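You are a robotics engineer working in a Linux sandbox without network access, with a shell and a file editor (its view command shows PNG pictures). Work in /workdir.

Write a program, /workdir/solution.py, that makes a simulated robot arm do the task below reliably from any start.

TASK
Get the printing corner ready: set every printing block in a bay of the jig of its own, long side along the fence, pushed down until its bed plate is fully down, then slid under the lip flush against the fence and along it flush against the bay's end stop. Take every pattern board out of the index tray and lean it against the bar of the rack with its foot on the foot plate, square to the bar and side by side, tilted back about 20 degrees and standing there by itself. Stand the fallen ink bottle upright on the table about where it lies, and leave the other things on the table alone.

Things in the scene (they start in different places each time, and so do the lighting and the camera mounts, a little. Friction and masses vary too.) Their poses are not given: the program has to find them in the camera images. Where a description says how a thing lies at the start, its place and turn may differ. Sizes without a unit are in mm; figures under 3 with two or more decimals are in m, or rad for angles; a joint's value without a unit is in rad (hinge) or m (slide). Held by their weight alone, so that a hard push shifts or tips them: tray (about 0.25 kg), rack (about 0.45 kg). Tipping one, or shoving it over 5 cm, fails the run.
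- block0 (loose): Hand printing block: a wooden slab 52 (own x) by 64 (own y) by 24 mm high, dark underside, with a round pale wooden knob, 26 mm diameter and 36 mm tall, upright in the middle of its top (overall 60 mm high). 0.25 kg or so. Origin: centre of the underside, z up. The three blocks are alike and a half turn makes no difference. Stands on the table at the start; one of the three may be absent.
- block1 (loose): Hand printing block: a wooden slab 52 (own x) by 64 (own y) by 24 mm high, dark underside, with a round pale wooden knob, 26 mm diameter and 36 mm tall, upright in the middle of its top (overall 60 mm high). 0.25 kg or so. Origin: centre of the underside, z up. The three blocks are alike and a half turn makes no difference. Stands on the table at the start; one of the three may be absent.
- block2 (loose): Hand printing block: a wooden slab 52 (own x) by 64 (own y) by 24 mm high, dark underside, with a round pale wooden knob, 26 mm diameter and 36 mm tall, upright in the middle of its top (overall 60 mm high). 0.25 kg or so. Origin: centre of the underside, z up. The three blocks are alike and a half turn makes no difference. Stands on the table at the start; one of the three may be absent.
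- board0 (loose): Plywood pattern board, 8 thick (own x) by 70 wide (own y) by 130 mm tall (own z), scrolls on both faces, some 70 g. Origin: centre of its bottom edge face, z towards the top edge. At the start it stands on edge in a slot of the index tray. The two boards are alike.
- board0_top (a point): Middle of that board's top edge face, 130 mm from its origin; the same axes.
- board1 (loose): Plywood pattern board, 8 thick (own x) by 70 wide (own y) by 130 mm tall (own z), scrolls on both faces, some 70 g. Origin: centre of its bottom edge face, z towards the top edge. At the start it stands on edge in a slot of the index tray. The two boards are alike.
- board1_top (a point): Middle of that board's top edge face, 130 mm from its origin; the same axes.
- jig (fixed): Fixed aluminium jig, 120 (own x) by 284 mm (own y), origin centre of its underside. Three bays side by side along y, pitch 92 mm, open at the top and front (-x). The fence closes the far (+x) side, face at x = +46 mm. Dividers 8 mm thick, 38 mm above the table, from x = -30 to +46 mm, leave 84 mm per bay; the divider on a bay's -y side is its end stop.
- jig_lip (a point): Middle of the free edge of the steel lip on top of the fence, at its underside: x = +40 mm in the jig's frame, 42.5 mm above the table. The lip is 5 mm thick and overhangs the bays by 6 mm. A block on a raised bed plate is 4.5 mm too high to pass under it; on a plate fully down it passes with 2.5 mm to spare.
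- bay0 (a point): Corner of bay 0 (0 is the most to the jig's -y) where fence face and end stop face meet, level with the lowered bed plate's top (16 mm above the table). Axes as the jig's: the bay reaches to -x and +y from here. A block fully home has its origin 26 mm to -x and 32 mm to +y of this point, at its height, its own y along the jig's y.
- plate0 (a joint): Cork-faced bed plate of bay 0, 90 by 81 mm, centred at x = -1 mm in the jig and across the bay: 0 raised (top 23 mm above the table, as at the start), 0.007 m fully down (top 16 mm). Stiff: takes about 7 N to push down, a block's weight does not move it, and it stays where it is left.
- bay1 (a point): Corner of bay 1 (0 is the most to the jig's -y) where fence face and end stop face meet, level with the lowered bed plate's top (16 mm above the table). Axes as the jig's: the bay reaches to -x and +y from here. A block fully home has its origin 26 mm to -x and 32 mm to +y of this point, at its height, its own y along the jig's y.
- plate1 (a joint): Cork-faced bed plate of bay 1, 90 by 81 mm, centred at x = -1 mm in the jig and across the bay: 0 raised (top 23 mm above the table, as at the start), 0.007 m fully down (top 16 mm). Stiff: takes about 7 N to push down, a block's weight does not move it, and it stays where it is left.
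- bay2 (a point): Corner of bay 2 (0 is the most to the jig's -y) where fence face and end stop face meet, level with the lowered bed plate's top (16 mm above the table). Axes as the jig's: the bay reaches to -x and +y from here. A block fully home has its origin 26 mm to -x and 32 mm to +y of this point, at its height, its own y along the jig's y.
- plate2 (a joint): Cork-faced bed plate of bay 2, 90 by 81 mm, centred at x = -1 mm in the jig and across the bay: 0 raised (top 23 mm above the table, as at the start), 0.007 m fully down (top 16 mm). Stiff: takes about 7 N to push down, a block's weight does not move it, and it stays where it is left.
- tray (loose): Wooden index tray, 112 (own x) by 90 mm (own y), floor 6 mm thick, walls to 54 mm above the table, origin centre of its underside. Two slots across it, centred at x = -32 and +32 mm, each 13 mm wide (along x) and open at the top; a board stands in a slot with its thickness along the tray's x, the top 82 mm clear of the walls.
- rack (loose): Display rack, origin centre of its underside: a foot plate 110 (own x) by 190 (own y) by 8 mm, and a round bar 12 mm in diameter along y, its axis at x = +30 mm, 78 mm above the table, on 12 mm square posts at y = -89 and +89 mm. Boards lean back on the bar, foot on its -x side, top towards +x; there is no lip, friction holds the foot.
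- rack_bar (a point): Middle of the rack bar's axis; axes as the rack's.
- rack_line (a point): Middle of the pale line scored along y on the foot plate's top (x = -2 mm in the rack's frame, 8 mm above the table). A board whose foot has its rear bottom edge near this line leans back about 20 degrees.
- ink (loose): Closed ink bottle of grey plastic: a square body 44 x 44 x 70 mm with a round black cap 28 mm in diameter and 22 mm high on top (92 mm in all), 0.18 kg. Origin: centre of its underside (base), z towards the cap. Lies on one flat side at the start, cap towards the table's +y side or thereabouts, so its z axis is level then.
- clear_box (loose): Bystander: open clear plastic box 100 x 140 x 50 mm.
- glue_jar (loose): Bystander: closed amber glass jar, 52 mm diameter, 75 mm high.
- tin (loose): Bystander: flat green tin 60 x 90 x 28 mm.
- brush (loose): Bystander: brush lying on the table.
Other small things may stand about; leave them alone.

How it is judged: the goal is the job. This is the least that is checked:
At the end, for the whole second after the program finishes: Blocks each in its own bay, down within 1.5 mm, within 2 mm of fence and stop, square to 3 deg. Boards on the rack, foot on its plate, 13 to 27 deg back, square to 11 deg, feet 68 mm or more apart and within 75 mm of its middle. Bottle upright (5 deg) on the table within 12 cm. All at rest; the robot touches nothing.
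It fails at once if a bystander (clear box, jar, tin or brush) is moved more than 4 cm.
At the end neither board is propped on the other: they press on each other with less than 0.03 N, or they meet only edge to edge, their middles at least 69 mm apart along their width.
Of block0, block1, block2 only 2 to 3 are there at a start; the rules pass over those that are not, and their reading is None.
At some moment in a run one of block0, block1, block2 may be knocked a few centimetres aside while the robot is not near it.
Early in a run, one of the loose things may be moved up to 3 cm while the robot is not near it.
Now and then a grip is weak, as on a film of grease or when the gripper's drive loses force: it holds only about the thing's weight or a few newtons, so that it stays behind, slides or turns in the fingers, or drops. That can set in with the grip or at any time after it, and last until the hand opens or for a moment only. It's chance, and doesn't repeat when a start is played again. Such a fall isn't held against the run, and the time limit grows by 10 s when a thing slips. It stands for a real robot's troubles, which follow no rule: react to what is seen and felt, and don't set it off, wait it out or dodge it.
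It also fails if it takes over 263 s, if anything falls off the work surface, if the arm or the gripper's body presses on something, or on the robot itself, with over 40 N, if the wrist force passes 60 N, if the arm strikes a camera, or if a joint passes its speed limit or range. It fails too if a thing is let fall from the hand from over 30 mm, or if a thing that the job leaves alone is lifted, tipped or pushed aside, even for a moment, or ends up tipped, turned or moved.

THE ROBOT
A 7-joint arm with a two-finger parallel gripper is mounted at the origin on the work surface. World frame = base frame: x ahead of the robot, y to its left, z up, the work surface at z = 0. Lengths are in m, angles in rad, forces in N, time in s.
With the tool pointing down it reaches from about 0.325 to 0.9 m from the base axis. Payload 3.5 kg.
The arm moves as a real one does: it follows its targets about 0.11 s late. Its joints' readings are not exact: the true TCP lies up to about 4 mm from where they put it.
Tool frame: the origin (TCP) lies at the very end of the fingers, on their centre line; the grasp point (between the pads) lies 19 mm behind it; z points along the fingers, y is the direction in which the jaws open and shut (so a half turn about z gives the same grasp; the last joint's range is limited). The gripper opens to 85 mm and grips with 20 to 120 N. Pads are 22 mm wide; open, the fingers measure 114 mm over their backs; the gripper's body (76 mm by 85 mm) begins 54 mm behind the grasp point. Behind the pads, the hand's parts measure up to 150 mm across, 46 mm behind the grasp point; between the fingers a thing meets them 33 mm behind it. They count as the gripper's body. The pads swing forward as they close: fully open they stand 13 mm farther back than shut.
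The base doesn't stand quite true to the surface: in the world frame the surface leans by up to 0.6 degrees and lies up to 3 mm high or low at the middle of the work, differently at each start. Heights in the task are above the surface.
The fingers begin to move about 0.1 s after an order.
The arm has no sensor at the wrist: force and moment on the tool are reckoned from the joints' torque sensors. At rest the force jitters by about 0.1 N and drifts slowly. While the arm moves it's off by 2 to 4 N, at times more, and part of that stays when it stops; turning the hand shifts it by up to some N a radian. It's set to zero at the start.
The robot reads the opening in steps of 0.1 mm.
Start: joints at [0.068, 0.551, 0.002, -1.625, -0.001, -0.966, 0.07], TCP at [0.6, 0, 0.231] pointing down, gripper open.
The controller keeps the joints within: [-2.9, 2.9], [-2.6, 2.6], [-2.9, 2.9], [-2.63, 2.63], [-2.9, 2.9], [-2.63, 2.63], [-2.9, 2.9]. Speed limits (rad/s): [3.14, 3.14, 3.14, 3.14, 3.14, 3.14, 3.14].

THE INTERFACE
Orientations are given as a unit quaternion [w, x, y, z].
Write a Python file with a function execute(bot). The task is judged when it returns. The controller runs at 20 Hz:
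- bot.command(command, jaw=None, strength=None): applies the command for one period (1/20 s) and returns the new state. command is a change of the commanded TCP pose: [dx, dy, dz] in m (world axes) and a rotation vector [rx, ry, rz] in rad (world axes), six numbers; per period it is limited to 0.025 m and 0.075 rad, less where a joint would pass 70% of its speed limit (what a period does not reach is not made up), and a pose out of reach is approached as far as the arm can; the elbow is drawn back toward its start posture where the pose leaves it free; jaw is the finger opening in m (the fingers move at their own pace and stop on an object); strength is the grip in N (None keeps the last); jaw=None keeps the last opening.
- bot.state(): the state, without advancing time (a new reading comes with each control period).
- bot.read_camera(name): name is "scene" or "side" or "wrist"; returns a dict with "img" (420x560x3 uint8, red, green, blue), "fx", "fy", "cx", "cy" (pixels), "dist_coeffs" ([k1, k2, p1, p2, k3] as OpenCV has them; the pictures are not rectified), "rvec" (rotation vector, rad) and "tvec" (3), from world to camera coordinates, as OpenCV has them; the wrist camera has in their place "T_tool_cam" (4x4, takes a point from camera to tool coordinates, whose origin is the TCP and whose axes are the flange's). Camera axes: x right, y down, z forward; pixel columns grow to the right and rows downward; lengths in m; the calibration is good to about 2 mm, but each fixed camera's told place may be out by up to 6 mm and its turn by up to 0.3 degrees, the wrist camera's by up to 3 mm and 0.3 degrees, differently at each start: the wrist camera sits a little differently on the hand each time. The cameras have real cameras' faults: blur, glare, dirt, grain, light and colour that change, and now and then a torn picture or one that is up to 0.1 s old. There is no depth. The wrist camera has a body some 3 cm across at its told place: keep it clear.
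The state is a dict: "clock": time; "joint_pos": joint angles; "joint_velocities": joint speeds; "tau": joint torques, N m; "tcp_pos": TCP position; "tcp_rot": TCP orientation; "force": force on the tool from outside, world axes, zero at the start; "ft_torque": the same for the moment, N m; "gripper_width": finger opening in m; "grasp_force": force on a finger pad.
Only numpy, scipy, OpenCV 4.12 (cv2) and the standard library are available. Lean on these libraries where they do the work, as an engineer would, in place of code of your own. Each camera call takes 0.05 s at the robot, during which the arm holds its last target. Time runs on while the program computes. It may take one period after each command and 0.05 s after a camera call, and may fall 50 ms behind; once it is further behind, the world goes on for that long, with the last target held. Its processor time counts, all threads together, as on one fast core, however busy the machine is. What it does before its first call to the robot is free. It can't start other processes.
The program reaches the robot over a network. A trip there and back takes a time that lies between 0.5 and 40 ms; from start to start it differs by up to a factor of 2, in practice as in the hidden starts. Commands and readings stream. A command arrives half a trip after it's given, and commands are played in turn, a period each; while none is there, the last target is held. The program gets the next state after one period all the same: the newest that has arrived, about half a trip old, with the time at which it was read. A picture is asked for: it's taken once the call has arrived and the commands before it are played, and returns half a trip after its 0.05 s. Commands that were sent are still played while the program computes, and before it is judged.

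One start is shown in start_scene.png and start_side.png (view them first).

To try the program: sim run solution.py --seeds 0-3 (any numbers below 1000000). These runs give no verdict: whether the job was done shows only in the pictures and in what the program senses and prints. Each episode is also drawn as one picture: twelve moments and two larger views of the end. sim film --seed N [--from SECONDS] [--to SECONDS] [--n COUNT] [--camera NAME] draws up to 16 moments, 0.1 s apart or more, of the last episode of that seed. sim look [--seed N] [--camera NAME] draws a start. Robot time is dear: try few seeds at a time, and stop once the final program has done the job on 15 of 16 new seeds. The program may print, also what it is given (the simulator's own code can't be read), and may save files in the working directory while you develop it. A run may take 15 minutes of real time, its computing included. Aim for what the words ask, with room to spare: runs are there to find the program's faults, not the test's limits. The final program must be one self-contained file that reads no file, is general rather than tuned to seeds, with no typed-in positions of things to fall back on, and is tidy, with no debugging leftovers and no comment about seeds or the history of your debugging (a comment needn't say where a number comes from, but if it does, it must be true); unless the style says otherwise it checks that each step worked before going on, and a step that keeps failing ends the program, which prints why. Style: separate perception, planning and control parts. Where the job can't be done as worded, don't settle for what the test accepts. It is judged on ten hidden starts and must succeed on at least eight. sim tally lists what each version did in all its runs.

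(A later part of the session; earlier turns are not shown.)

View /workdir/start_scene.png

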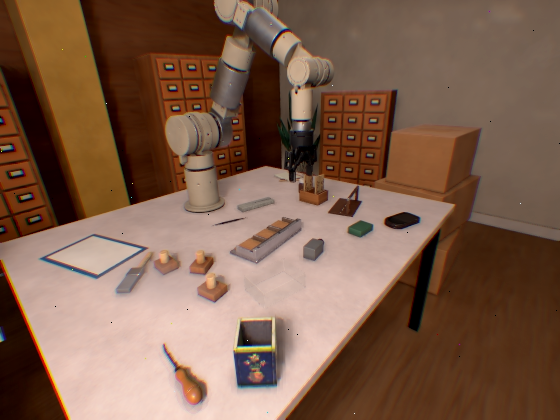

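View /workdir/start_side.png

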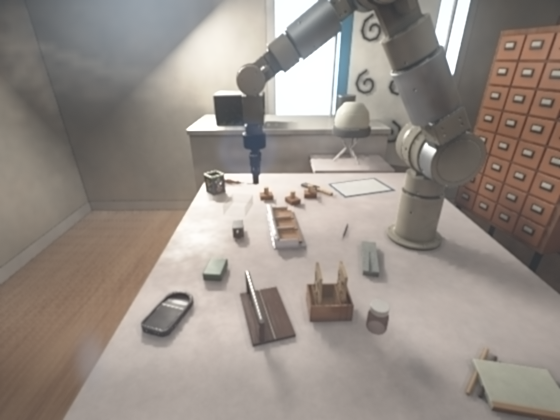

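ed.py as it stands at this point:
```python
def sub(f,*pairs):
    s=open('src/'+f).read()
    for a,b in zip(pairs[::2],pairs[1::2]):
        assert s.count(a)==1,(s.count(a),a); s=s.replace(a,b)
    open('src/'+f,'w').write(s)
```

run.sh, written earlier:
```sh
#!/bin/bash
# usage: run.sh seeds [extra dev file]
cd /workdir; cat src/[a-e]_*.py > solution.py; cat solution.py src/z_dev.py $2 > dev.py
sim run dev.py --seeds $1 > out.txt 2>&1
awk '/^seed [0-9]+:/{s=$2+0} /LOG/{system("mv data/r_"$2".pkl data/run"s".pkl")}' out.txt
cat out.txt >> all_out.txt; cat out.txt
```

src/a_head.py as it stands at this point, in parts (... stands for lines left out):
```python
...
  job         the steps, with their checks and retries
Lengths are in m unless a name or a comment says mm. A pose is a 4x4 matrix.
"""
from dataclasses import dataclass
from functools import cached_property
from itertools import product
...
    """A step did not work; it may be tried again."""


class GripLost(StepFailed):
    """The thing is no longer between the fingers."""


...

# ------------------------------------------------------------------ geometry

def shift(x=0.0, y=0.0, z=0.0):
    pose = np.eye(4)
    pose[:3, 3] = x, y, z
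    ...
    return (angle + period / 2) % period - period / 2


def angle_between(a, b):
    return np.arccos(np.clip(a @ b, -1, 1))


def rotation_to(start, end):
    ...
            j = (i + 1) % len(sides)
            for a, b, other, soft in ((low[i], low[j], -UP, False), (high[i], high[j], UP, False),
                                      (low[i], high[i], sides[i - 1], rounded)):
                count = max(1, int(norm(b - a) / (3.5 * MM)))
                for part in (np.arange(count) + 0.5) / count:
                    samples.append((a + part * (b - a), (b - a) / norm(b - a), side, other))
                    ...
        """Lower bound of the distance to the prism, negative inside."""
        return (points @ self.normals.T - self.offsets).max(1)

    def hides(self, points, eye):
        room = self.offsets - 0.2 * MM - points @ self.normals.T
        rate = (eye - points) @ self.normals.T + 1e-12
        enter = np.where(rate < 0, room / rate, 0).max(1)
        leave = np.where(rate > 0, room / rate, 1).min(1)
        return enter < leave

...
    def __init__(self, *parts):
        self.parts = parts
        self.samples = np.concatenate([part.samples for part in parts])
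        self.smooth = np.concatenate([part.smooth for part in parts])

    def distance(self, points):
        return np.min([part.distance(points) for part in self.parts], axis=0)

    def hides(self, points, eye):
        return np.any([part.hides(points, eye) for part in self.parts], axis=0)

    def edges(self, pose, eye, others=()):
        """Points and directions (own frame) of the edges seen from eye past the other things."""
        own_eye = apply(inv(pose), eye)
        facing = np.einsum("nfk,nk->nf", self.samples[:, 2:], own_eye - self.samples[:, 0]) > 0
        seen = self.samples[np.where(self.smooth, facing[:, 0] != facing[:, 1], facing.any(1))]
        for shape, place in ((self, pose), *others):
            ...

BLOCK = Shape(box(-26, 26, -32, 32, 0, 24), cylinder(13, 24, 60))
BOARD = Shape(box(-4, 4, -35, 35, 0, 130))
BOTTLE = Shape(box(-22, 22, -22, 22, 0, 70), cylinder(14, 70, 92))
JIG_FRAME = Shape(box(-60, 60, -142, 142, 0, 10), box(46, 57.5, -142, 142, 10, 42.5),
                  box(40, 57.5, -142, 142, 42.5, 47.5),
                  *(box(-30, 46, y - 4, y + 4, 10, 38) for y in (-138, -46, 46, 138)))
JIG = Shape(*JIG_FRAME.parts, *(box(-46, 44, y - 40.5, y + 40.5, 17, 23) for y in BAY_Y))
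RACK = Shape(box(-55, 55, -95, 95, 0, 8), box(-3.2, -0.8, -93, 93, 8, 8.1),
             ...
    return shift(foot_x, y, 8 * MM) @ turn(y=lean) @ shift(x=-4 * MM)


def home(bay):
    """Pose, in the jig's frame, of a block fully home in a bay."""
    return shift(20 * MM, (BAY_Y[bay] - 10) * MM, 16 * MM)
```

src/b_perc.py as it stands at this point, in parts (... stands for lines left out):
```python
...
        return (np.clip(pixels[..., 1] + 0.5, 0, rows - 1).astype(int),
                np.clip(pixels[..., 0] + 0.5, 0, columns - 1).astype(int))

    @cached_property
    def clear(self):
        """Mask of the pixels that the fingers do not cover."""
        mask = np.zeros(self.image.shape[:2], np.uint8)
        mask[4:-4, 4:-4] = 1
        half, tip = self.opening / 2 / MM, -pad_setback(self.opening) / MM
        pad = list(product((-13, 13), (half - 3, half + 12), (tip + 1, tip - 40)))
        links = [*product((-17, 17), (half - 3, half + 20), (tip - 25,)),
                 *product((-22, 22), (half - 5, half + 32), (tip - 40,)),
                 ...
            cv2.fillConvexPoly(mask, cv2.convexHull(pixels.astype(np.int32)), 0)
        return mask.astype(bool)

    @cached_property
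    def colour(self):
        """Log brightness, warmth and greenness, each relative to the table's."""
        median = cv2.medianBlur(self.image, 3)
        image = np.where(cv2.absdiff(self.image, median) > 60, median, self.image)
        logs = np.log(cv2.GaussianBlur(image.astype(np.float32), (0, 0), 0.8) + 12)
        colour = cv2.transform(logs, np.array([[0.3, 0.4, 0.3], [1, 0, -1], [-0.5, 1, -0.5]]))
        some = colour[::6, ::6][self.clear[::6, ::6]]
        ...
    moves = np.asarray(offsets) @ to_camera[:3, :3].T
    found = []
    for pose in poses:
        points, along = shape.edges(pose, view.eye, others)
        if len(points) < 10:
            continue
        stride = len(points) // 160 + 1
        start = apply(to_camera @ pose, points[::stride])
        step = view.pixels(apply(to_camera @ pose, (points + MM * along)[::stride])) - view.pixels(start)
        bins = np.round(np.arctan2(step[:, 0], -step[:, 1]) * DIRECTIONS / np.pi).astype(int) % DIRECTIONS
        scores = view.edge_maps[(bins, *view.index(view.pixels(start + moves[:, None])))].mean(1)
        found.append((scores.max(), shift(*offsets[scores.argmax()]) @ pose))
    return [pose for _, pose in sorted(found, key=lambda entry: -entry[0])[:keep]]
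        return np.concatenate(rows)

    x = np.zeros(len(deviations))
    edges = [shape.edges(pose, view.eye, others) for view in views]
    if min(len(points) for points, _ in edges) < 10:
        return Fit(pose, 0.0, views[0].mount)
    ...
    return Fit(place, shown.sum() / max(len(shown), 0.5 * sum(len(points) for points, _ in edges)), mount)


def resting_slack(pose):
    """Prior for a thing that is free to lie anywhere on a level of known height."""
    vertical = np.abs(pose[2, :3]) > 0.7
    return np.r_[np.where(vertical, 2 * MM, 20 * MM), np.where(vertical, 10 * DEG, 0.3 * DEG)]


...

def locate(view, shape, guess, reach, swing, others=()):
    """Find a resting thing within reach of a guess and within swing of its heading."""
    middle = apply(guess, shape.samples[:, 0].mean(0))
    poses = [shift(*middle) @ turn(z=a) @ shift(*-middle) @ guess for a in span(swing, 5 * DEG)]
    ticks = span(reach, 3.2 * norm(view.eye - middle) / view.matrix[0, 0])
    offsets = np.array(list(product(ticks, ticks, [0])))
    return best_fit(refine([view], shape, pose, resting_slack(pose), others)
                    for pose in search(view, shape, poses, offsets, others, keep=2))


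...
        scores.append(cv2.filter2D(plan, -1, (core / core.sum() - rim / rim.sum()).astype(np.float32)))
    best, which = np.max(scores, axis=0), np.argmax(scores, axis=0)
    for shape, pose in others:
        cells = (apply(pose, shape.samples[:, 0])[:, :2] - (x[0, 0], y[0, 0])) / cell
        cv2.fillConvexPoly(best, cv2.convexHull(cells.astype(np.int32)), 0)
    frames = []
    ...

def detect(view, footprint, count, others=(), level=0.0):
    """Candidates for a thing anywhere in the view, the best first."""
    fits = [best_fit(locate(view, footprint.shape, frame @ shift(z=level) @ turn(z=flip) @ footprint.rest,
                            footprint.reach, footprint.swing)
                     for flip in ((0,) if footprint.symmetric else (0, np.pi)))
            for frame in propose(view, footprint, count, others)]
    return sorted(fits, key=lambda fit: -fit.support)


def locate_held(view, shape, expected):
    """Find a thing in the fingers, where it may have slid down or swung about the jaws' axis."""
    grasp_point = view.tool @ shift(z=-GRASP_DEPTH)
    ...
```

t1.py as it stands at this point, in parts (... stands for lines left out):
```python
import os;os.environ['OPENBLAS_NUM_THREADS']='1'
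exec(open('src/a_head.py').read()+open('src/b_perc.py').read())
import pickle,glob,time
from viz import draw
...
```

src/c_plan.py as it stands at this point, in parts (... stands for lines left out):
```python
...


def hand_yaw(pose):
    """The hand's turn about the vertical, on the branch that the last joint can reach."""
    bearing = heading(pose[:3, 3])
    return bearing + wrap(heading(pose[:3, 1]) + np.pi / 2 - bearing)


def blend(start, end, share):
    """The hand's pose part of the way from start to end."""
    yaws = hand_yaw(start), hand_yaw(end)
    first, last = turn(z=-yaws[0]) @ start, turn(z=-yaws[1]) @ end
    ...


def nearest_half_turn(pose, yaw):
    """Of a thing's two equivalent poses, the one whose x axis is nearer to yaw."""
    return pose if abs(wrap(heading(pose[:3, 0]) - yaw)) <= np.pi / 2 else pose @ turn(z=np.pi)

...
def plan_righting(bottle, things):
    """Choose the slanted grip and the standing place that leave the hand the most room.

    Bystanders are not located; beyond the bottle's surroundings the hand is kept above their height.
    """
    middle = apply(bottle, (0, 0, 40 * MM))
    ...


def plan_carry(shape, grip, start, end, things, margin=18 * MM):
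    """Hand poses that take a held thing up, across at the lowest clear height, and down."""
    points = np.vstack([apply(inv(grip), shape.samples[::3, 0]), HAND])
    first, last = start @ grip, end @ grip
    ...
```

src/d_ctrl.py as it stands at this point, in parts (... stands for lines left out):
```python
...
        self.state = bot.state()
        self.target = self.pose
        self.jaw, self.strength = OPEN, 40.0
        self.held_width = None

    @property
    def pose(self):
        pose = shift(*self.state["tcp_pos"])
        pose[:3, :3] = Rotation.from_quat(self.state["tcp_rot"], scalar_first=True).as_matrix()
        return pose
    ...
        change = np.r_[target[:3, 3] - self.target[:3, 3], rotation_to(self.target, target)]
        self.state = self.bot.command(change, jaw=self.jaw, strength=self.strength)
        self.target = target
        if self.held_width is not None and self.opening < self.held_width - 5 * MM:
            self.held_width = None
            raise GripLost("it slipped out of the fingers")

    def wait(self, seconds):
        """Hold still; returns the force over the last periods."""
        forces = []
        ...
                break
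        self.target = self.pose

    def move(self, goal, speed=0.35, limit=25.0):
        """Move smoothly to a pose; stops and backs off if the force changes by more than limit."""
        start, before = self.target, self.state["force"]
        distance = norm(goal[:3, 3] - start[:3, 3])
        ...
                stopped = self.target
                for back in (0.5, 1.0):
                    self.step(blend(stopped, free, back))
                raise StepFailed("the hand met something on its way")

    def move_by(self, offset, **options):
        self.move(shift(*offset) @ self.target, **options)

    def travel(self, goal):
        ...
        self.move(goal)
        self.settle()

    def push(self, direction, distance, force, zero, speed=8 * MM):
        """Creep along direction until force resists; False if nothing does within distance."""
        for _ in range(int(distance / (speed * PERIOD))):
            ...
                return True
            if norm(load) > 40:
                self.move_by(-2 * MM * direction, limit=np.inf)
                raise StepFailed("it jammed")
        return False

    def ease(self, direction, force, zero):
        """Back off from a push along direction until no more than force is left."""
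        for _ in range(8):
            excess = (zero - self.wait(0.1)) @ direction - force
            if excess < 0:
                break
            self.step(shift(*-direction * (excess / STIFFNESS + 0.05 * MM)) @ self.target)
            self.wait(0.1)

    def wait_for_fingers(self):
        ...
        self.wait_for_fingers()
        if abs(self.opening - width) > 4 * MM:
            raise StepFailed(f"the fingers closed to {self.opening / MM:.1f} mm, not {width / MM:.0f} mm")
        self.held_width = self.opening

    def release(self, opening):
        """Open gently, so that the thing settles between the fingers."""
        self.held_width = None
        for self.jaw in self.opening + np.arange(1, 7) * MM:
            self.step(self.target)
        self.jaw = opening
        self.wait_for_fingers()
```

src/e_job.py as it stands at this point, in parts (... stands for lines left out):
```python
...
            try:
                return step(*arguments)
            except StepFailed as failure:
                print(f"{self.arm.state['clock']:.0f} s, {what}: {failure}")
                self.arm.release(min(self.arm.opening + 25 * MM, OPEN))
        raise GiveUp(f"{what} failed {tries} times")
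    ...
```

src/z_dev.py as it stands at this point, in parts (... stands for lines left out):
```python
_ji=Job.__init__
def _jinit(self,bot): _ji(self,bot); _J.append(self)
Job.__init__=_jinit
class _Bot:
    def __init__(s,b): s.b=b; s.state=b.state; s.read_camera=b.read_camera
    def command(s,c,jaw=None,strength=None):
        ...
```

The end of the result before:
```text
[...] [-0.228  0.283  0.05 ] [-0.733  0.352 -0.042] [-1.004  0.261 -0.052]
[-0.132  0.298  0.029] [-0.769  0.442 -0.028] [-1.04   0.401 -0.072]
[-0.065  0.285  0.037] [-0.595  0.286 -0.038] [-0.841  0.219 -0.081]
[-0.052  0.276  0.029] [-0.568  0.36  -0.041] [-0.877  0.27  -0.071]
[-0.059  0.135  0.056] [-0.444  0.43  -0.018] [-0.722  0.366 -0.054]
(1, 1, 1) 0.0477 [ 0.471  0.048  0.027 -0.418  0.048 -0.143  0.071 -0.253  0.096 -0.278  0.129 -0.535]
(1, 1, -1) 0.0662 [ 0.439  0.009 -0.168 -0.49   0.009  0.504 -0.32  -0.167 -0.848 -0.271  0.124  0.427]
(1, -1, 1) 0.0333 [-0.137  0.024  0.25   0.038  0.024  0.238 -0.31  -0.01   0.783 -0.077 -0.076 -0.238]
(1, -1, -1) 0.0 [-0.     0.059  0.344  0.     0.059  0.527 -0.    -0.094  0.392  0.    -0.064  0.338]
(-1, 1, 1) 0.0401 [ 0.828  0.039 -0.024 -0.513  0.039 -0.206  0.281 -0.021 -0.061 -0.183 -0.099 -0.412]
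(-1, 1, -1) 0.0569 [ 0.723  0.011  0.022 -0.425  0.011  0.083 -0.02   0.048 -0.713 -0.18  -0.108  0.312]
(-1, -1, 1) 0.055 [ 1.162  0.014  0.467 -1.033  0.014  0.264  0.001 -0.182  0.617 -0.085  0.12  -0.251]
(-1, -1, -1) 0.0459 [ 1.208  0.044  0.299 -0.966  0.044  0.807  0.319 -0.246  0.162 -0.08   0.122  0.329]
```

```bash
cd /workdir; python3 - <<'E'
from ed import sub
sub('a_head.py',
'''class GripLost(StepFailed):
    """The thing is no longer between the fingers."""''','''class WeakGrip(StepFailed):
    """The pads have lost their force, but the thing is still between them."""''',
'''        self.smooth = np.concatenate([part.smooth for part in parts])
''','''        self.smooth = np.concatenate([part.smooth for part in parts])
        self.points = self.samples[:, 0]
        self.middle = (self.points.min(0) + self.points.max(0)) / 2
''',
'own_eye - self.samples[:, 0])','own_eye - self.points)',
'BOTTLE = Shape(box(-22, 22, -22, 22, 0, 70), cylinder(14, 70, 92))','BOTTLE = Shape(box(-21.4, 21.4, -21.4, 21.4, 0.6, 69.4), cylinder(14, 69.4, 92))  # less its rounded edges',
'''                  *(box(-30, 46,''','''                  *(cylinder(4, 47.5, 48.5, shift(52 * MM, y * MM), corners=16) for y in (-120, 0, 120)),
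                  *(box(-30, 46,''',
'''def home(bay):''','''def in_slot(x, lean=0.0):
    """Pose, in the tray's frame, of a board whose middle plane is at x halfway up the walls."""
    return shift(x, 0, 30 * MM) @ turn(y=lean) @ shift(z=-24 * MM / np.cos(lean))


def home(bay):''',
'''def angle_between(a, b):
    return np.arccos(np.clip(a @ b, -1, 1))
''','''def tilt(direction):
    return np.arccos(np.clip(direction[2], -1, 1))
''')
sub('b_perc.py',
'''    @cached_property
    def clear(self):''','''    def edges(self, shape, pose, others=()):
        """The shape's visible edge samples and their direction bins, thinned where they crowd."""
        points, along = shape.edges(pose, self.eye, others)
        pixels = self.project(apply(pose, points))
        step = self.project(apply(pose, points + MM * along)) - pixels
        bins = np.round(np.arctan2(step[:, 0], -step[:, 1]) * DIRECTIONS / np.pi).astype(int) % DIRECTIONS
        cell = SAMPLE_PITCH * self.matrix[0, 0] / norm(apply(pose, shape.middle) - self.eye)
        kept = np.sort(np.unique((pixels // cell) @ [1e6, 1e2] + bins, return_index=True)[1])
        return points[kept], along[kept], bins[kept]

    def outline(self, shape, pose):
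        return cv2.convexHull(self.project(apply(pose, shape.points)).astype(np.int32))

    @cached_property
    def clear(self):''',
'''    @cached_property
    def dark(self):''','''    @cached_property
    def plywood(self):
        bright, warm, green = cv2.split(cv2.GaussianBlur(self.colour, (0, 0), 1))
        return (warm > 0.08) & (bright + 8 * green > -0.45) & (green < 0.17) & self.clear

    @cached_property
    def dark(self):''',
'''        points, along = shape.edges(pose, view.eye, others)
        if len''','''        points, _, bins = view.edges(shape, pose, others)
        if len''',
'''        step = view.pixels(apply(to_camera @ pose, (points + MM * along)[::stride])) - view.pixels(start)
        bins = np.round(np.arctan2(step[:, 0], -step[:, 1]) * DIRECTIONS / np.pi).astype(int) % DIRECTIONS
        scores = view.edge_maps[(bins, *view''','''        scores = view.edge_maps[(bins[::stride], *view''',
'edges = [shape.edges(pose, view.eye, others) for view in views]','edges = [view.edges(shape, pose, others)[:2] for view in views]',
'''def resting_slack(pose):
    """Prior for a thing that is free to lie anywhere on a level of known height."""''','''def resting_slack(shape, pose):
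    """Prior for a thing that lies anywhere on a level; only a large thing's size tells its height."""
    rise = 2 * MM if np.ptp(shape.points, axis=0).max() > 0.1 else 0.3 * MM''',
'np.where(vertical, 2 * MM, 20 * MM)','np.where(vertical, rise, 20 * MM)',
'''    middle = apply(guess, shape.samples[:, 0].mean(0))
    poses = [shift(*middle) @ turn(z=a) @ shift(*-middle) @ guess for a in span(swing, 5 * DEG)]
''','''    middle = apply(guess, shape.middle)
    radius = norm((apply(guess, shape.points) - middle)[:, :2], axis=1).max()
    poses = [shift(*middle) @ turn(z=a) @ shift(*-middle) @ guess for a in span(swing, 4 * MM / radius)]
''',
'resting_slack(pose), others)\n                    for pose in search(view, shape, poses, offsets, others, keep=2))','resting_slack(shape, pose), others)\n                    for pose in [guess, *search(view, shape, poses, offsets, others, keep=2)])',
'apply(pose, shape.samples[:, 0])','apply(pose, shape.points)')
sub('a_head.py','/ (3.5 * MM)','/ SAMPLE_PITCH','def shift(x=','SAMPLE_PITCH = 3.5 * MM  # between the samples on a model\'s edges\n\n\ndef shift(x=')
s=open('src/b_perc.py').read()
s=s[:s.index('def locate_held')]+'''def locate_among(view, shape, poses, offsets, slack, others):
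    return best_fit(refine([view], shape, pose, slack, others)
                    for pose in search(view, shape, poses, offsets, others, keep=3))


def confirm_board(view, fit, others):
    """Void a board's fit unless what it covers has the colour of plywood."""
    grid = np.array(list(product([0], span(30, 10), np.arange(9, 130, 10)))) * MM
    points = apply(fit.pose, grid)
    for shape, pose in others:
        points = points[~shape.hides(apply(inv(pose), points), apply(inv(pose), view.eye))]
    pale = view.plywood[view.index(view.project(points))]
    return fit if pale.sum() > 0.2 * len(pale) else best_fit([])


def locate_in_tray(view, tray, places, swing, others):
    """Find a board that stands in the tray at one of the places along x, leaning by up to swing."""
    poses = [in_slot(x, lean) for x in places for lean in span(swing, 1.5 * DEG)]
    poses = [tray @ pose for pose in poses if TRAY.distance(apply(pose, BOARD.points)).min() > -0.8 * MM]
    offsets = span(3 * MM, 1.5 * MM)[:, None] * tray[:3, 1]
    slack = np.r_[2 * MM, 2 * MM, MM, 0.1 * DEG, 2 * DEG, 2 * DEG]
    return confirm_board(view, locate_among(view, BOARD, poses, offsets, slack, others), others)


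def locate_leaning(view, rack, y, others):
    """Find a board that leans on the rack's bar near y."""
    poses = [rack @ leaning(y, lean) for lean in np.arange(10, 48) * DEG]
    offsets = span(30 * MM, 2 * MM)[:, None] * rack[:3, 1]
    slack = np.r_[3 * MM, 4 * MM, MM, 0.5 * DEG, 3 * DEG, 3 * DEG]
    return confirm_board(view, locate_among(view, BOARD, poses, offsets, slack, others), others)


def locate_fallen_board(views, others):
    """Find a board in any attitude from the corners of its patch of plywood colour."""
    face = np.array([(35, 0, 0), (35, 130, 0), (-35, 130, 0), (-35, 0, 0)]) * MM
    face_to_board = turn(x=-np.pi / 2) @ turn(z=np.pi / 2)
    slack = np.repeat([20 * MM, 20 * DEG], 3)
    fits = []
    for view in views:
        mask = cv2.morphologyEx(view.plywood.astype(np.uint8), cv2.MORPH_OPEN, np.ones((4, 4)))
        for shape, pose in others:
            if shape not in (TRAY, RACK):
                cv2.fillConvexPoly(mask, view.outline(shape, pose), 0)
                cv2.polylines(mask, [view.outline(shape, pose)], True, 0, 7)
        mask = cv2.morphologyEx(mask, cv2.MORPH_CLOSE, np.ones((25, 25)))
        patches = cv2.findContours(mask, cv2.RETR_EXTERNAL, cv2.CHAIN_APPROX_SIMPLE)[0]
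        for patch in sorted(patches, key=cv2.contourArea)[-2:]:
            hull = cv2.convexHull(patch)
            if cv2.contourArea(hull) < 800 or len(hull) < 4:
                continue
            corners = cv2.approxPolyN(hull, 4).reshape(4, 2).astype(float)
            for first in (0, 1):
                _, turns, places, _ = cv2.solvePnPGeneric(face, np.roll(corners, first, 0), view.matrix, None,
                                                          flags=cv2.SOLVEPNP_IPPE)
                for rvec, tvec in zip(turns, places):
                    pose = view.camera @ nudge(np.r_[tvec.ravel(), rvec.ravel()]) @ face_to_board
                    if np.isfinite(pose).all():
                        pose = refine(views, BOARD, pose, slack, others, reaches=(20, 16, 12, 9, 6)).pose
                        fits.append(confirm_board(view, refine(views, BOARD, pose, slack, others), others))
    return best_fit(fits)


def locate_fallen_block(views, guess, others):
    """Find a block that came down near guess, perhaps askew on something."""
    slopes = [(0, 0), *product((14 * DEG, 28 * DEG), np.arange(8) * np.pi / 4)]
    poses = [shift(z=z) @ guess @ turn(slope * np.cos(a), slope * np.sin(a)) @ turn(z=yaw)
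             for (slope, a), yaw, z in product(slopes, span(24 * DEG, 8 * DEG), (18 * MM, 34 * MM))]
    offsets = np.array(list(product(*2 * [span(48 * MM, 3 * MM)], [0])))
    slack = np.repeat([10 * MM, 10 * DEG], 3)
    rough = [refine(views, BLOCK, pose, slack, others, reaches=(12, 9, 7, 5, 4)).pose
             for pose in search(views[0], BLOCK, poses, offsets, keep=8)]
    return best_fit(refine(views, BLOCK, pose, slack, others) for pose in rough)


'''
open('src/b_perc.py','w').write(s)
E
cat > src/c_plan.py <<'E'
# ------------------------------------------------------------------ planning

TRAVEL_HEIGHT = 0.18       # the empty hand passes over everything at this height
BYSTANDER_HEIGHT = 0.05    # bystanders are not located; away from its work the hand keeps above this
LEAN = 20 * DEG
BOARD_Y = 44 * MM          # the boards' places, either side of the rack's middle


def hand_points():
    """Points on the finger links, gripper body, camera and wrist, in the tool frame."""
    rings = [(radius * np.cos(a), radius * np.sin(a), -back)
             for a in np.arange(12) * np.pi / 6
             for radius, back in ((42, 73), (42, 100), (42, 130), (50, 160), (55, 200), (55, 240), (90, 320))]
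    camera = product((66, 100), (-17, 17), (-160, -126))
    links = product((-18, 18), (-64, -35, 35, 64), (-58, -75))
    return np.array([*rings, *camera, *links]) * MM


HAND = hand_points()


def finger_points(opening):
    half = opening / 2 / MM
    corners = product((-11, 0, 11), (-half - 10, -half, half, half + 10), (0, -12, -24, -36))
    return np.array(list(corners)) * MM - pad_setback(opening) * UP


def pointing_down(x, y, z, yaw):
    return shift(x, y, z) @ turn(z=yaw) @ turn(x=np.pi)


def looking_at(place, height, yaw=0.0):
    """A pose of the hand at this height with the camera looking about straight down on a place."""
    return pointing_down(*place[:2], height, yaw) @ shift(x=-30 * MM) @ turn(y=15 * DEG)


# Three high views that together cover the part of the table within reach.
OVERVIEWS = {"right": looking_at((0.48, -0.31), 0.42), "middle": looking_at((0.57, -0.02), 0.42),
             "left": looking_at((0.46, 0.31), 0.42)}

# A grip is the pose of the tool in the frame of the thing it holds.
KNOB_GRIP = pointing_down(0, 0, 31 * MM, 0.0)
TOP_GRIP = pointing_down(0, 0, 97 * MM, np.pi / 2)


def hand_yaw(pose):
    """The hand's turn about the vertical, on the branch that the last joint can reach."""
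    bearing = heading(pose[:3, 3])
    return bearing + wrap(heading(pose[:3, 1]) + np.pi / 2 - bearing)


def reachable(pose):
    wrist = apply(pose, (0, 0, -0.338)) - 0.344 * UP
    return (0.29 < norm(wrist[:2]) and norm(wrist) < 0.9 and tilt(-pose[:3, 2]) < 62 * DEG
            and abs(hand_yaw(pose) - heading(pose[:3, 3])) < 150 * DEG)


def clearance(points, things):
    return min((shape.distance(apply(inv(pose), points)).min() for shape, pose in things), default=1.0)


def blend(start, end, share):
    """The hand's pose part of the way from start to end."""
    yaws = hand_yaw(start), hand_yaw(end)
    first, last = turn(z=-yaws[0]) @ start, turn(z=-yaws[1]) @ end
    pose = turn(z=yaws[0] + share * (yaws[1] - yaws[0])) @ turn(*share * rotation_to(first, last)) @ first
    pose[:3, 3] = start[:3, 3] + share * (end[:3, 3] - start[:3, 3])
    return pose


def nearest_half_turn(pose, yaw):
    """Of a thing's two equivalent poses, the one whose x axis is nearer to yaw."""
    return pose if abs(wrap(heading(pose[:3, 0]) - yaw)) <= np.pi / 2 else pose @ turn(z=np.pi)


def choose(plans, what):
    if not plans:
        raise StepFailed(f"there is no safe way to take hold of the {what}")
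    return max(plans, key=lambda plan: plan[0])[1:]


def plan_righting(bottle, things):
    """The slanted grip and the standing place that leave the hand the most room."""
    middle = apply(bottle, BOTTLE.middle)
    plans = []
    for side, slant, ahead in product((0, np.pi), np.arange(30, 61, 5) * DEG, (20 * MM, 45 * MM, 70 * MM)):
        grip = shift(-7 * MM, 0, 50 * MM) @ turn(y=np.pi / 2 + slant) @ turn(z=side) @ shift(z=GRASP_DEPTH)
        standing = bottle @ shift(22 * MM, 0, ahead) @ turn(y=-np.pi / 2)
        points = np.vstack([apply(pose @ grip, HAND) for pose in (bottle, standing)])
        beyond = points[norm(points[:, :2] - middle[:2], axis=1) > 85 * MM]
        room = min(clearance(points, things), beyond[:, 2].min() - standing[2, 3] - BYSTANDER_HEIGHT, 15 * MM)
        oddness = abs(slant - 45 * DEG) / (5 * DEG) + abs(ahead - 45 * MM) / (10 * MM) - side
        if reachable(bottle @ grip) and reachable(standing @ grip):
            plans.append((room - oddness * MM, grip, standing))
    return choose(plans, "bottle")


def plan_board_grip(board, placed, things, level):
    """How to hold a board so that it can be taken from where it is to placed.

    The faces are gripped where the fingers can get round them, otherwise the long edges.
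    Returns the board's pose (one of its four equivalent ones), the grip and the width gripped.
    """
    faces = [(shift(0, 20 * MM * np.sin(a), 116 * MM) @ turn(x=-a) @ shift(z=-116 * MM) @ TOP_GRIP, 8 * MM)
             for a in (0, -45 * DEG, 45 * DEG)]
    edges = [(shift(4 * MM, 0, 104 * MM) @ turn(y=np.pi / 2 + a) @ shift(z=pad_setback(70 * MM) - 11 * MM * np.tan(a)),
              70 * MM) for a in (30 * DEG, 20 * DEG, 40 * DEG, 12 * DEG)]
    flips = [np.eye(4), *(turn(*np.pi * axis) for axis in np.eye(3))]
    plans = []
    for (rank, (grip, width)), side, flip in product(enumerate(faces + edges), (0, np.pi), flips):
        grip = grip @ turn(z=side)
        pick = board @ flip @ grip
        if not (reachable(pick) and reachable(placed @ grip)):
            continue
        hand, fingers = apply(pick, HAND), apply(pick, finger_points(width + 10 * MM))
        if clearance(np.vstack([hand, fingers]), things) > MM and hand[:, 2].min() > level + 25 * MM:
            swing = abs(hand_yaw(pick) - hand_yaw(placed @ grip))
            plans.append((-rank - 0.1 * side - 0.2 * swing, board @ flip, grip, width))
    return choose(plans, "board")


def route_clearance(shape, grip, route, things):
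    points = np.vstack([apply(inv(grip), shape.points[::3]), HAND])
    return clearance(np.vstack([apply(blend(start, end, share), points) for start, end in zip(route, route[1:])
                                for share in np.linspace(0, 1, 20)]), things)


def plan_carry(shape, grip, first, last, things, margin=16 * MM):
    """Hand poses that take a held thing up, across at the lowest clear height, and down."""
    for z in max(first[2, 3], last[2, 3]) + np.arange(0, 0.2, 0.01):
        route = [at_height(first, z), at_height(last, z)]
        if route_clearance(shape, grip, route, things) >= margin:
            break
    return [*route, last]


def plan_block_route(first, last, jig, things):
    """Carry a block low along the jig's open front, where a fall does least harm, if that is clear."""
    start, end = inv(jig) @ first, inv(jig) @ last
    lane = shift(x=-92 * MM - end[0, 3]) @ end
    corner = shift(y=-185 * MM - end[1, 3]) @ lane
    for stops in ([lane], [corner, lane] if start[1, 3] < -142 * MM else []):
        route = [at_height(first, last[2, 3]), *(jig @ stop for stop in stops), last]
        if route_clearance(BLOCK, KNOB_GRIP, route[:-1] if stops else route, things) >= 10 * MM:
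            return route
    return plan_carry(BLOCK, KNOB_GRIP, first, last, things, 12 * MM)


def is_home(block, jig, bay):
    error = nearest_half_turn(inv(jig @ home(bay)) @ block, 0.0)
    return (-1.5 * MM < error[0, 3] < 3 * MM and -3 * MM < error[1, 3] < 1.5 * MM
            and abs(error[2, 3]) < 3 * MM and abs(heading(error[:3, 0])) < 2 * DEG)


def is_in_bay(block, jig, bay):
    error = nearest_half_turn(inv(jig @ home(bay)) @ block, 0.0)
    return (-40 * MM < error[0, 3] < 3 * MM and -3 * MM < error[1, 3] < 23 * MM and -3 * MM < error[2, 3] < 10 * MM
            and abs(heading(error[:3, 0])) < 25 * DEG and tilt(error[:3, 2]) < 3 * DEG)


def is_racked(board, rack, side):
    there = inv(rack) @ board
    lean = np.arctan2(there[0, 2], there[2, 2])
    return (abs(lean - LEAN) < 4 * DEG and abs(wrap(heading(there[:3, 1]) - np.pi / 2, np.pi)) < 5 * DEG
            and 37 * MM < side * there[1, 3] < 60 * MM and abs(there[2, 3] - 9 * MM) < 5 * MM)


E
python3 - <<'E'
from ed import sub
sub('d_ctrl.py',
'''        self.held_width = None

    @property
    def pose''','''        self.held_width = None  # the opening at which the present grip closed
        self.weak = False       # the present grip has lost its force at some time

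    @property
    def pose''',
'''        if self.held_width is not None and self.opening < self.held_width - 5 * MM:
            self.held_width = None
            raise GripLost("it slipped out of the fingers")
''','''        if self.held_width is not None:
            self.weak |= self.state["grasp_force"] < 0.5 * self.strength
            if self.opening < self.held_width - 4 * MM:
                self.held_width = None
                raise StepFailed("it slipped out of the fingers")

    def insist_on_grip(self):
        if self.weak:
            raise WeakGrip("the grip went weak")
''',
'''limit=25.0):
        """Move smoothly to a pose; stops and backs off if the force changes by more than limit."""''','''limit=25.0, firm=False):
        """Move smoothly to a pose; stops and backs off if the force changes by more than limit.

        With firm, a weak grip ends the move too.
        """''',
'''                raise StepFailed("the hand met something on its way")
''','''                raise StepFailed("the hand met something on its way")
            if firm:
                self.insist_on_grip()
''',
'speed=8 * MM):','speed=8 * MM, firm=False):',
'''                raise StepFailed("it jammed")
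''','''                raise StepFailed("it jammed")
            if firm:
                self.insist_on_grip()
''',
'''        self.held_width = self.opening

''','''        self.held_width = self.opening

    def lift(self, offset):
        """Raise what was just gripped; if the grip goes weak on the way, put it back."""
        start = self.target
        try:
            self.move_by(offset, speed=0.1, firm=True)
        except WeakGrip:
            height = norm(self.target[:3, 3] - start[:3, 3])
            self.set_down(-offset / norm(offset), height, speed=20 * MM)
            self.held_width = None
            raise

    def set_down(self, direction, distance, speed=12 * MM):
        """Lower the held thing until it is borne; False if that is not felt within distance."""
        zero = self.wait(0.3)
        borne = self.push(direction, distance, 4.5, zero, speed)
        if borne:
            self.ease(direction, 2, zero)
        return borne

''',
'''        self.held_width = None
        for self.jaw in self.opening + np.arange(1, 7) * MM:
            self.step(self.target)
        self.jaw = opening
''','''        self.held_width, self.weak = None, False
        for jaw in self.opening + np.arange(1, 7) * MM:
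            self.jaw = min(jaw, OPEN)
            self.step(self.target)
        self.jaw = min(opening, OPEN)
''',
'''        for _ in range(8):
            excess = (zero - self.wait(0.1)) @ direction - force
            if excess < 0:
                break
            self.step(shift(*-direction * (excess / STIFFNESS + 0.05 * MM)) @ self.target)
''','''        for _ in range(4):
            excess = (zero - self.wait(0.1)) @ direction - force
            if excess < 0:
                break
            self.step(shift(*-direction * (excess / STIFFNESS + 0.1 * MM)) @ self.target)
''')
E
cat > src/e_job.py <<'E'
# ----------------------------------------------------------------------- job

TRIES = 6


class Job:
    """Each goal is a loop: look at the thing, and handle it if it is not yet as it should be."""

    def __init__(self, bot):
        self.bot, self.arm = bot, Arm(bot)
        self.mount = None     # the camera's place on the hand, once measured
        self.things = {}      # name: (shape, pose), as last seen or left
        self.pressed = set()  # bays whose plate was felt to reach the bottom

    def pose(self, name):
        return self.things[name][1]

    def others(self, *names):
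        return [thing for name, thing in self.things.items() if name not in names]

    def level(self, place):
        """Height of the table at a place, from those of the jig and the rack."""
        (y0, z0), (y1, z1) = self.pose("jig")[1:3, 3], self.pose("rack")[1:3, 3]
        return z0 + (place[1] - y0) * np.clip((z1 - z0) / (y1 - y0), -0.3 * DEG, 0.3 * DEG)

    def look(self, pose=None):
        if pose is not None:
            self.arm.travel(pose)
        shot = self.bot.read_camera("wrist")
        self.arm.wait(PERIOD)
        mount = np.array(shot["T_tool_cam"]) if self.mount is None else self.mount
        return View(shot, self.arm.pose, mount, self.arm.opening)

    def note(self, name, shape, fit, least):
        if fit.support < least:
            raise StepFailed(f"cannot find {name} (edge support {fit.support:.2f})")
        self.things[name] = shape, fit.pose
        return fit.pose

    def update(self, name, view, reach, swing, least):
        """Locate a thing anew; if it does not show well enough, keep the pose it had."""
        shape, pose = self.things[name]
        fit = locate(view, shape, pose, reach, swing, self.others(name))
        return self.note(name, shape, fit, least) if fit.support >= least else pose

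    @contextmanager
    def holding(self, name, grip, width, strength):
        """Grip a thing, and keep track of where it leaves the hand, however that comes about."""
        arm, shape = self.arm, self.things[name][0]
        arm.grip(width, strength)
        try:
            yield
        except StepFailed:
            if arm.held_width is not None:
                points = np.vstack([apply(inv(grip), shape.points), finger_points(width) + 5 * MM * UP])
                lowest = apply(arm.target, points)[:, 2].min()
                arm.set_down(-UP, lowest - self.floor_under(arm.target[:3, 3]), speed=15 * MM)
            raise
        finally:
            self.things[name] = shape, arm.pose @ inv(grip)

    def floor_under(self, place):
        jig = self.pose("jig")
        x, y, _ = apply(inv(jig), place)
        return jig[2, 3] + 16 * MM if abs(x) < 60 * MM and abs(y) < 142 * MM else self.level(place)

    def let_go(self, spread):
        self.arm.release(self.arm.opening + spread)
        self.arm.move(self.arm.target @ shift(z=-55 * MM), speed=0.2)

    def achieve(self, what, inspect, handle=None, *arguments):
        trouble = "it does not end up as it should"
        for attempt in range(TRIES + 1):
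            try:
                if inspect(*arguments):
                    return
                if attempt < TRIES:
                    handle(*arguments)
            except StepFailed as failure:
                trouble = failure
                print(f"{self.arm.state['clock']:.0f} s, {what}: {failure}")
                if self.arm.jaw < OPEN:
                    self.let_go(20 * MM)
        raise GiveUp(f"{what} keeps failing: {trouble}")

    # The scene

    def survey(self):
        self.things.clear()
        middle = self.look(OVERVIEWS["middle"])
        facing_robot = [fit for fit in detect(middle, JIG_PRINT, 2) if fit.pose[0, 0] > 0]
        self.note("jig", JIG, best_fit(facing_robot), 0.6)
        left = self.look(OVERVIEWS["left"])
        self.note("rack", RACK, best_fit(detect(left, RACK_PRINT, 3, self.others())), 0.65)
        self.note("tray", FULL_TRAY, best_fit(detect(left, TRAY_PRINT, 2, self.others())), 0.55)
        self.things["tray"] = FULL_TRAY, nearest_half_turn(self.pose("tray"), 0.0)
        self.note("bottle", BOTTLE, best_fit(detect(middle, BOTTLE_PRINT, 5, self.others())), 0.6)
        return True

    def calibrate(self):
        """Measure the camera's place on the hand from three turned views of the rack."""
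        rack = self.pose("rack")
        views = [self.look(pointing_down(*rack[:2, 3], 0.2, yaw)) for yaw in (-90 * DEG, 0, 90 * DEG)]
        rack = locate(views[1], RACK, rack, 36 * MM, 15 * DEG).pose
        fit = refine(views, RACK, rack, 2 * resting_slack(RACK, rack), self.others("rack"),
                     mount_slack=np.repeat([2 * MM, 0.2 * DEG], 3), reaches=(14, 12, 9, 6, 4, 3, 2, 2))
        self.note("rack", RACK, fit, 0.75)
        self.mount = fit.mount
        return True

    # The bottle

    def inspect_bottle(self):
        place = apply(self.pose("bottle"), BOTTLE.middle)
        level = self.level(place)
        view = self.look(pointing_down(place[0], place[1] - 15 * MM, 0.19, np.pi / 2))
        others = self.others("bottle")
        standing = locate(view, BOTTLE, shift(*place[:2], level), 40 * MM, 45 * DEG, others)
        lying = best_fit(detect(view, BOTTLE_PRINT, 2, others, level))
        self.note("bottle", BOTTLE, best_fit([standing, lying]), 0.55)
        return standing.support > lying.support

    def stand_bottle(self):
        arm, bottle = self.arm, self.pose("bottle")
        grip, standing = plan_righting(bottle, self.others("bottle"))
        arm.jaw = 66 * MM
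        arm.move(shift(z=0.12) @ bottle @ grip)
        arm.move(shift(z=40 * MM) @ bottle @ grip)
        arm.move(bottle @ grip, speed=0.06, limit=12)
        with self.holding("bottle", grip, 44 * MM, 60):
            arm.lift(25 * MM * UP)
            arm.move(shift(z=18 * MM) @ standing @ grip, firm=True)
            arm.set_down(-UP, 26 * MM)
        self.let_go(26 * MM)

    # The boards

    def inspect_tray(self, names):
        """Look into the tray for the boards last known to be in it; True if all are found."""
        shape, tray = self.things["tray"]
        view = self.look(looking_at(tray[:3, 3], 0.2, heading(tray[:3, 1])))
        tray = self.note("tray", TRAY, locate(view, shape, tray, 36 * MM, 15 * DEG, self.others("tray")), 0.5)
        found = []
        for name, x in names.items():
            places = x * MM + span(2 * MM, MM)
            fit = locate_in_tray(view, tray, places, 6 * DEG, self.others(name))
            found.append(fit.support > 0.6)
            self.things[name] = BOARD, fit.pose if found[-1] else tray @ in_slot(x * MM)
        return all(found)

    def inspect_board(self, name, side):
        if name not in self.things:
            self.inspect_tray({f"board {i}": x for i, x in enumerate(SLOT_X)})
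            return False
        x, y, _ = apply(inv(self.pose("tray")), self.pose(name)[:3, 3]) / MM
        if abs(x) < 56 and abs(y) < 45 and self.inspect_tray({name: SLOT_X[int(x > 0)]}):
            return False
        view = self.look(self.pose("rack") @ looking_at((-25 * MM, 0), 0.26, np.pi / 2))
        rack = self.update("rack", view, 12 * MM, 4 * DEG, 0.65)
        fit = locate_leaning(view, rack, side * BOARD_Y, self.others(name))
        if fit.support < 0.75:
            fit = self.seek_board(name)
        return is_racked(self.note(name, BOARD, fit, 0.65), rack, side)

    def seek_board(self, name):
        """Look from two sides for a board that fell."""
        place = apply(self.pose(name), BOARD.middle)
        views = [self.look(looking_at(place + offset, 0.38, np.pi / 2)) for offset in ((0.06, 0.05, 0), (-0.04, -0.05, 0))]
        tray = self.update("tray", views[1], 20 * MM, 10 * DEG, 0.7)
        others = self.others(name)
        return best_fit([locate_fallen_board(views, others),
                         locate_in_tray(views[1], tray, span(48 * MM, 2 * MM), 42 * DEG, others)])

    def rack_board(self, name, side):
        arm, board = self.arm, self.pose(name)
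        # The board is set down just short of the bar and tips onto it as the fingers open.
        on_rack = leaning(side * BOARD_Y, LEAN) @ turn(y=-1.2 * DEG)
        board, grip, width = plan_board_grip(board, self.pose("rack") @ on_rack, self.others(name),
                                             self.level(board[:3, 3]))
        pick, by_edges = board @ grip, width > 8 * MM
        way_out = UP if by_edges else -pick[:3, 2]
        ready = shift(*45 * MM * way_out) @ pick
        arm.jaw = 80 * MM if by_edges else 32 * MM
        arm.move(at_height(ready, max(ready[2, 3], TRAVEL_HEIGHT - 15 * MM)))
        arm.move(ready)
        if by_edges:
            on_rack = shift(y=side * 9 * MM) @ on_rack
            self.feel_for_edges(pick)
        else:
            arm.move(pick, speed=0.07, limit=10)
        with self.holding(name, grip, width, 60):
            arm.lift(58 * MM * (board[:3, 2] if tilt(board[:3, 2]) < 45 * DEG else UP))
            hover = shift(-10 * MM, 0, 0) @ on_rack @ shift(z=36 * MM)
            for pose in plan_carry(BOARD, grip, arm.target, self.pose("rack") @ hover @ grip, self.others(name)):
                arm.move(pose, speed=0.25)
            arm.settle()
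            self.things[name] = BOARD, arm.pose @ inv(grip)
            placed = self.update("rack", self.look(), 36 * MM, 6 * DEG, 0.8) @ on_rack
            arm.move(placed @ shift(z=26 * MM) @ grip, speed=0.03, limit=12)
            arm.set_down(-placed[:3, 2], 33 * MM)
        self.let_go(8 * MM if by_edges else 20 * MM)

    def feel_for_edges(self, pick):
        """Bring the fingertips down beside a lying board, to close just clear of what it lies on."""
        arm = self.arm
        arm.move(shift(z=7 * MM) @ pick, speed=0.05, limit=10)
        zero = arm.wait(0.3)
        if arm.push(-UP, 14 * MM, 4, zero, speed=4 * MM):
            arm.move(at_height(arm.target, arm.pose[2, 3] + pad_setback(80 * MM) - pad_setback(70 * MM) + 0.5 * MM),
                     limit=np.inf)

    # The blocks

    def inspect_jig(self):
        jig = self.pose("jig")
        view = self.look(jig @ pointing_down(-25 * MM, 0, 0.2, 0))
        self.note("jig", JIG_FRAME, locate(view, JIG, jig, 10 * MM, 2 * DEG, self.others("jig")), 0.6)
        return True

    def loose_blocks(self, *lost):
        """Blocks on the table that are not accounted for, the nearest to the jig's front first."""
        view = self.look(OVERVIEWS["right"])
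        fits = detect(view, BLOCK_PRINT, 6, self.others(*lost), self.level(view.eye))
        front = apply(self.pose("jig"), (-0.09, -0.09, 0))
        blocks = []
        for fit in fits:
            known = blocks + [pose for shape, pose in self.others(*lost) if shape is BLOCK]
            if fit.support > 0.7 and all(norm(fit.pose[:3, 3] - pose[:3, 3]) > 45 * MM for pose in known):
                blocks.append(fit.pose)
        return sorted(blocks, key=lambda pose: norm(pose[:3, 3] - front))

    def inspect_block(self, name, bay):
        jig, guess = self.pose("jig"), self.pose(name)
        place = guess[:3, 3]
        if self.floor_under(place) > self.level(place):
            view = self.look(pointing_down(*(place - 55 * MM * jig[:3, 0])[:2], 0.16, heading(jig[:3, 0])))
            jig = self.update("jig", view, 2 * MM, 0, 0.7)
            flat = shift(*place) @ turn(z=heading(guess[:3, 0]))
            floor = apply(jig, (0, BAY_Y[bay] * MM, 0))[2]
            fit = best_fit(locate(view, BLOCK, at_height(flat, floor + z * MM), 20 * MM, 15 * DEG, self.others(name))
                           for z in ((16,) if bay in self.pressed else (16, 19.5, 23)))
        else:
            guess = nearest_half_turn(guess, -15 * DEG)
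            view = self.look(pointing_down(*place[:2], 0.17, heading(guess[:3, 0])) @ shift(x=-20 * MM))
            fits = detect(view, BLOCK_PRINT, 3, [self.things["jig"]], self.level(place))
            fit = min((fit for fit in fits if fit.support > 0.75), default=best_fit([]),
                      key=lambda fit: norm(fit.pose[:2, 3] - place[:2]))
        if fit.support < 0.75:
            views = [view, self.look(shift(z=20 * MM) @ self.arm.target @ shift(y=70 * MM))]
            fit = locate_fallen_block(views, at_height(guess, self.level(place)), self.others(name))
        if fit.support < 0.7:
            for pose in self.loose_blocks(name)[:1]:
                self.things[name] = BLOCK, pose
        return is_home(self.note(name, BLOCK, fit, 0.7), jig, bay) and bay in self.pressed

    def seat_block(self, name, bay):
        arm, jig = self.arm, self.pose("jig")
        block = nearest_half_turn(self.pose(name), hand_yaw(arm.target))
        if not reachable(block @ KNOB_GRIP):
            block = nearest_half_turn(block, heading(block[:3, 3]))
        entry = jig @ home(bay) @ shift(-12 * MM, 9 * MM) @ KNOB_GRIP
        arm.jaw = 48 * MM
        arm.move(block @ shift(z=42 * MM) @ KNOB_GRIP)
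        arm.move(block @ KNOB_GRIP, speed=0.07, limit=12)
        with self.holding(name, KNOB_GRIP, 26 * MM, 70):
            if is_in_bay(block, jig, bay):
                arm.move_by(1.2 * MM * UP)
                arm.move(at_height(entry, arm.target[2, 3]), speed=0.02, firm=True)
                arm.move_by(4 * MM * UP)
            else:
                route = plan_block_route(arm.target, shift(z=30 * MM) @ entry, jig, self.others(name))
                arm.lift(route[0][:3, 3] - arm.target[:3, 3])
                for pose in route[1:]:
                    arm.move(pose, speed=0.25)
            self.drive_home(bay)
        self.let_go(20 * MM)

    def drive_home(self, bay):
        """Press the held block down, then slide it to the fence and along it to the end stop."""
        arm, jig = self.arm, self.pose("jig")
        to_fence, to_stop, down = jig[:3, 0], -jig[:3, 1], -jig[:3, 2]

        def short_of_home(direction):
            return ((jig @ home(bay) @ KNOB_GRIP)[:3, 3] - arm.target[:3, 3]) @ direction

        def push_home(direction, force, left, beyond, what):
            if not arm.push(direction, short_of_home(direction) + beyond, force, zero, firm=True):
                raise StepFailed(f"{what} was not felt")
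            arm.ease(direction, left, zero)

        zero = arm.wait(0.4)
        arm.push(down, short_of_home(down) - 5 * MM, 4.5, zero, speed=25 * MM)
        push_home(down, 18, 1.5, 16 * MM, "the bottom of the plate's travel")
        arm.move_by(-0.3 * MM * down)
        push_home(to_fence, 7, 3, 7 * MM, "the fence")
        if short_of_home(to_fence) > 4.5 * MM:
            raise StepFailed("the block stopped at the lip")
        self.pressed.add(bay)
        push_home(to_stop, 9, 3, 7 * MM, "the end stop")
        push_home(to_fence, 7, 4, 7 * MM, "the fence")

    # The whole

    def run(self):
        self.achieve("the survey", self.survey)
        self.achieve("the camera calibration", self.calibrate)
        # The board nearer to the rack goes first, to the rack's end farther from the tray.
        rack, tray = self.pose("rack"), self.pose("tray")
        first = int(apply(inv(tray), rack[:3, 3])[0] > 0)
        side = -1 if apply(inv(rack), tray[:3, 3])[1] > 0 else 1
        goals = [("the bottle", self.inspect_bottle, self.stand_bottle)]
        goals += [(f"board {i}", self.inspect_board, self.rack_board, f"board {i}", end)
                  for i, end in ((first, side), (1 - first, -side))]
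        for goal in goals:
            self.achieve(*goal)

        self.achieve("the look at the jig", self.inspect_jig)
        bays = [0, 1, 2]
        for _ in range(3):
            found = []
            for pose in self.loose_blocks()[:len(bays)] if bays else ():
                name = f"block {bays[0]}"
                self.things[name] = BLOCK, pose
                found.append((name, self.inspect_block, self.seat_block, name, bays.pop(0)))
            for goal in found:
                self.achieve(*goal)
            goals += found
        if len(bays) > 1:
            raise GiveUp("fewer than two blocks were found")

        # Anything may have been disturbed in the meantime.
        for goal in goals:
            self.achieve(*goal)


def execute(bot):
    try:
        Job(bot).run()
        print("Done: the bottle, the boards and the blocks were all seen in place.")
    except GiveUp as reason:
        print(f"Stopped: {reason}.")
E
python3 - <<'E'
from ed import sub
sub('a_head.py','from dataclasses','from contextlib import contextmanager\nfrom dataclasses')
sub('b_perc.py','''    fits = [best_fit(locate(view, footprint.shape, frame @ shift(z=level) @ turn(z=flip) @ footprint.rest,
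                            footprint.reach, footprint.swing)
                     for flip in ((0,) if footprint.symmetric else (0, np.pi)))
            for frame in propose(view, footprint, count, others)]''','''    fits = [locate(view, footprint.shape, frame @ shift(z=level) @ turn(z=flip) @ footprint.rest,
                   footprint.reach, footprint.swing)
            for frame in propose(view, footprint, count, others)
            for flip in ((0,) if footprint.symmetric else (0, np.pi))]''')
sub('a_head.py','''    def hides(self, points, eye):
        return np.any(''','''    def hides(self, points, eye):
        rays = eye - points
        if not np.any(norm(np.cross(rays, self.middle - points), axis=1) < self.radius * norm(rays, axis=1)):
            return np.zeros(len(points), bool)
        return np.any(''',
'''max(0)) / 2
''','''max(0)) / 2
        self.radius = norm(self.points - self.middle, axis=1).max()
''')
sub('z_dev.py','class _Bot:','''_note=Job.note
def _n(self,name,shape,fit,least):
    trace(name,fit); return _note(self,name,shape,fit,least)
Job.note=_n
_ih=is_home
def is_home(b,j,bay):
    r=_ih(b,j,bay); e=nearest_half_turn(inv(j@home(bay))@b,0)
    if norm(e[:3,3])<.05: trace('   HOME %s'%r,Fit(e,0,None))
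    return r
_ir=is_racked
def is_racked(b,k,s):
    r=_ir(b,k,s); trace('   RACKED %s'%r,Fit(inv(k)@b,0,None)); return r
_dh=Job.drive_home
def _d(self,bay):
    _dh(self,bay); trace('   felt home',Fit(inv(self.pose('jig')@home(bay))@self.arm.pose@inv(KNOB_GRIP),0,None))
Job.drive_home=_d
_sd=Arm.set_down
def _s(self,d,dist,**k):
    p=self.target[:3,3]; r=_sd(self,d,dist,**k); print('       set_down',r,'%.1f of %.1f'%(norm(p-self.target[:3,3])*1e3,dist*1e3),'WEAK' if self.weak else ''); return r
Arm.set_down=_s
_lt=locate_in_tray
def locate_in_tray(v,tray,*a):
    f=_lt(v,tray,*a); trace('   in tray',Fit(inv(tray)@f.pose,f.support,None)); return f
_ch=choose
def choose(plans,what):
    if plans:
        p=max(plans,key=lambda p:p[0]); print('       plan',what,'%.4f'%p[0],Rotation.from_matrix(p[1 if what=='bottle' else 2][:3,:3]).as_euler('YZX',degrees=True).round() if what=='bottle' else '')
    return _ch(plans,what)
class _Bot:''')
E
time ./run.sh 2-5
```

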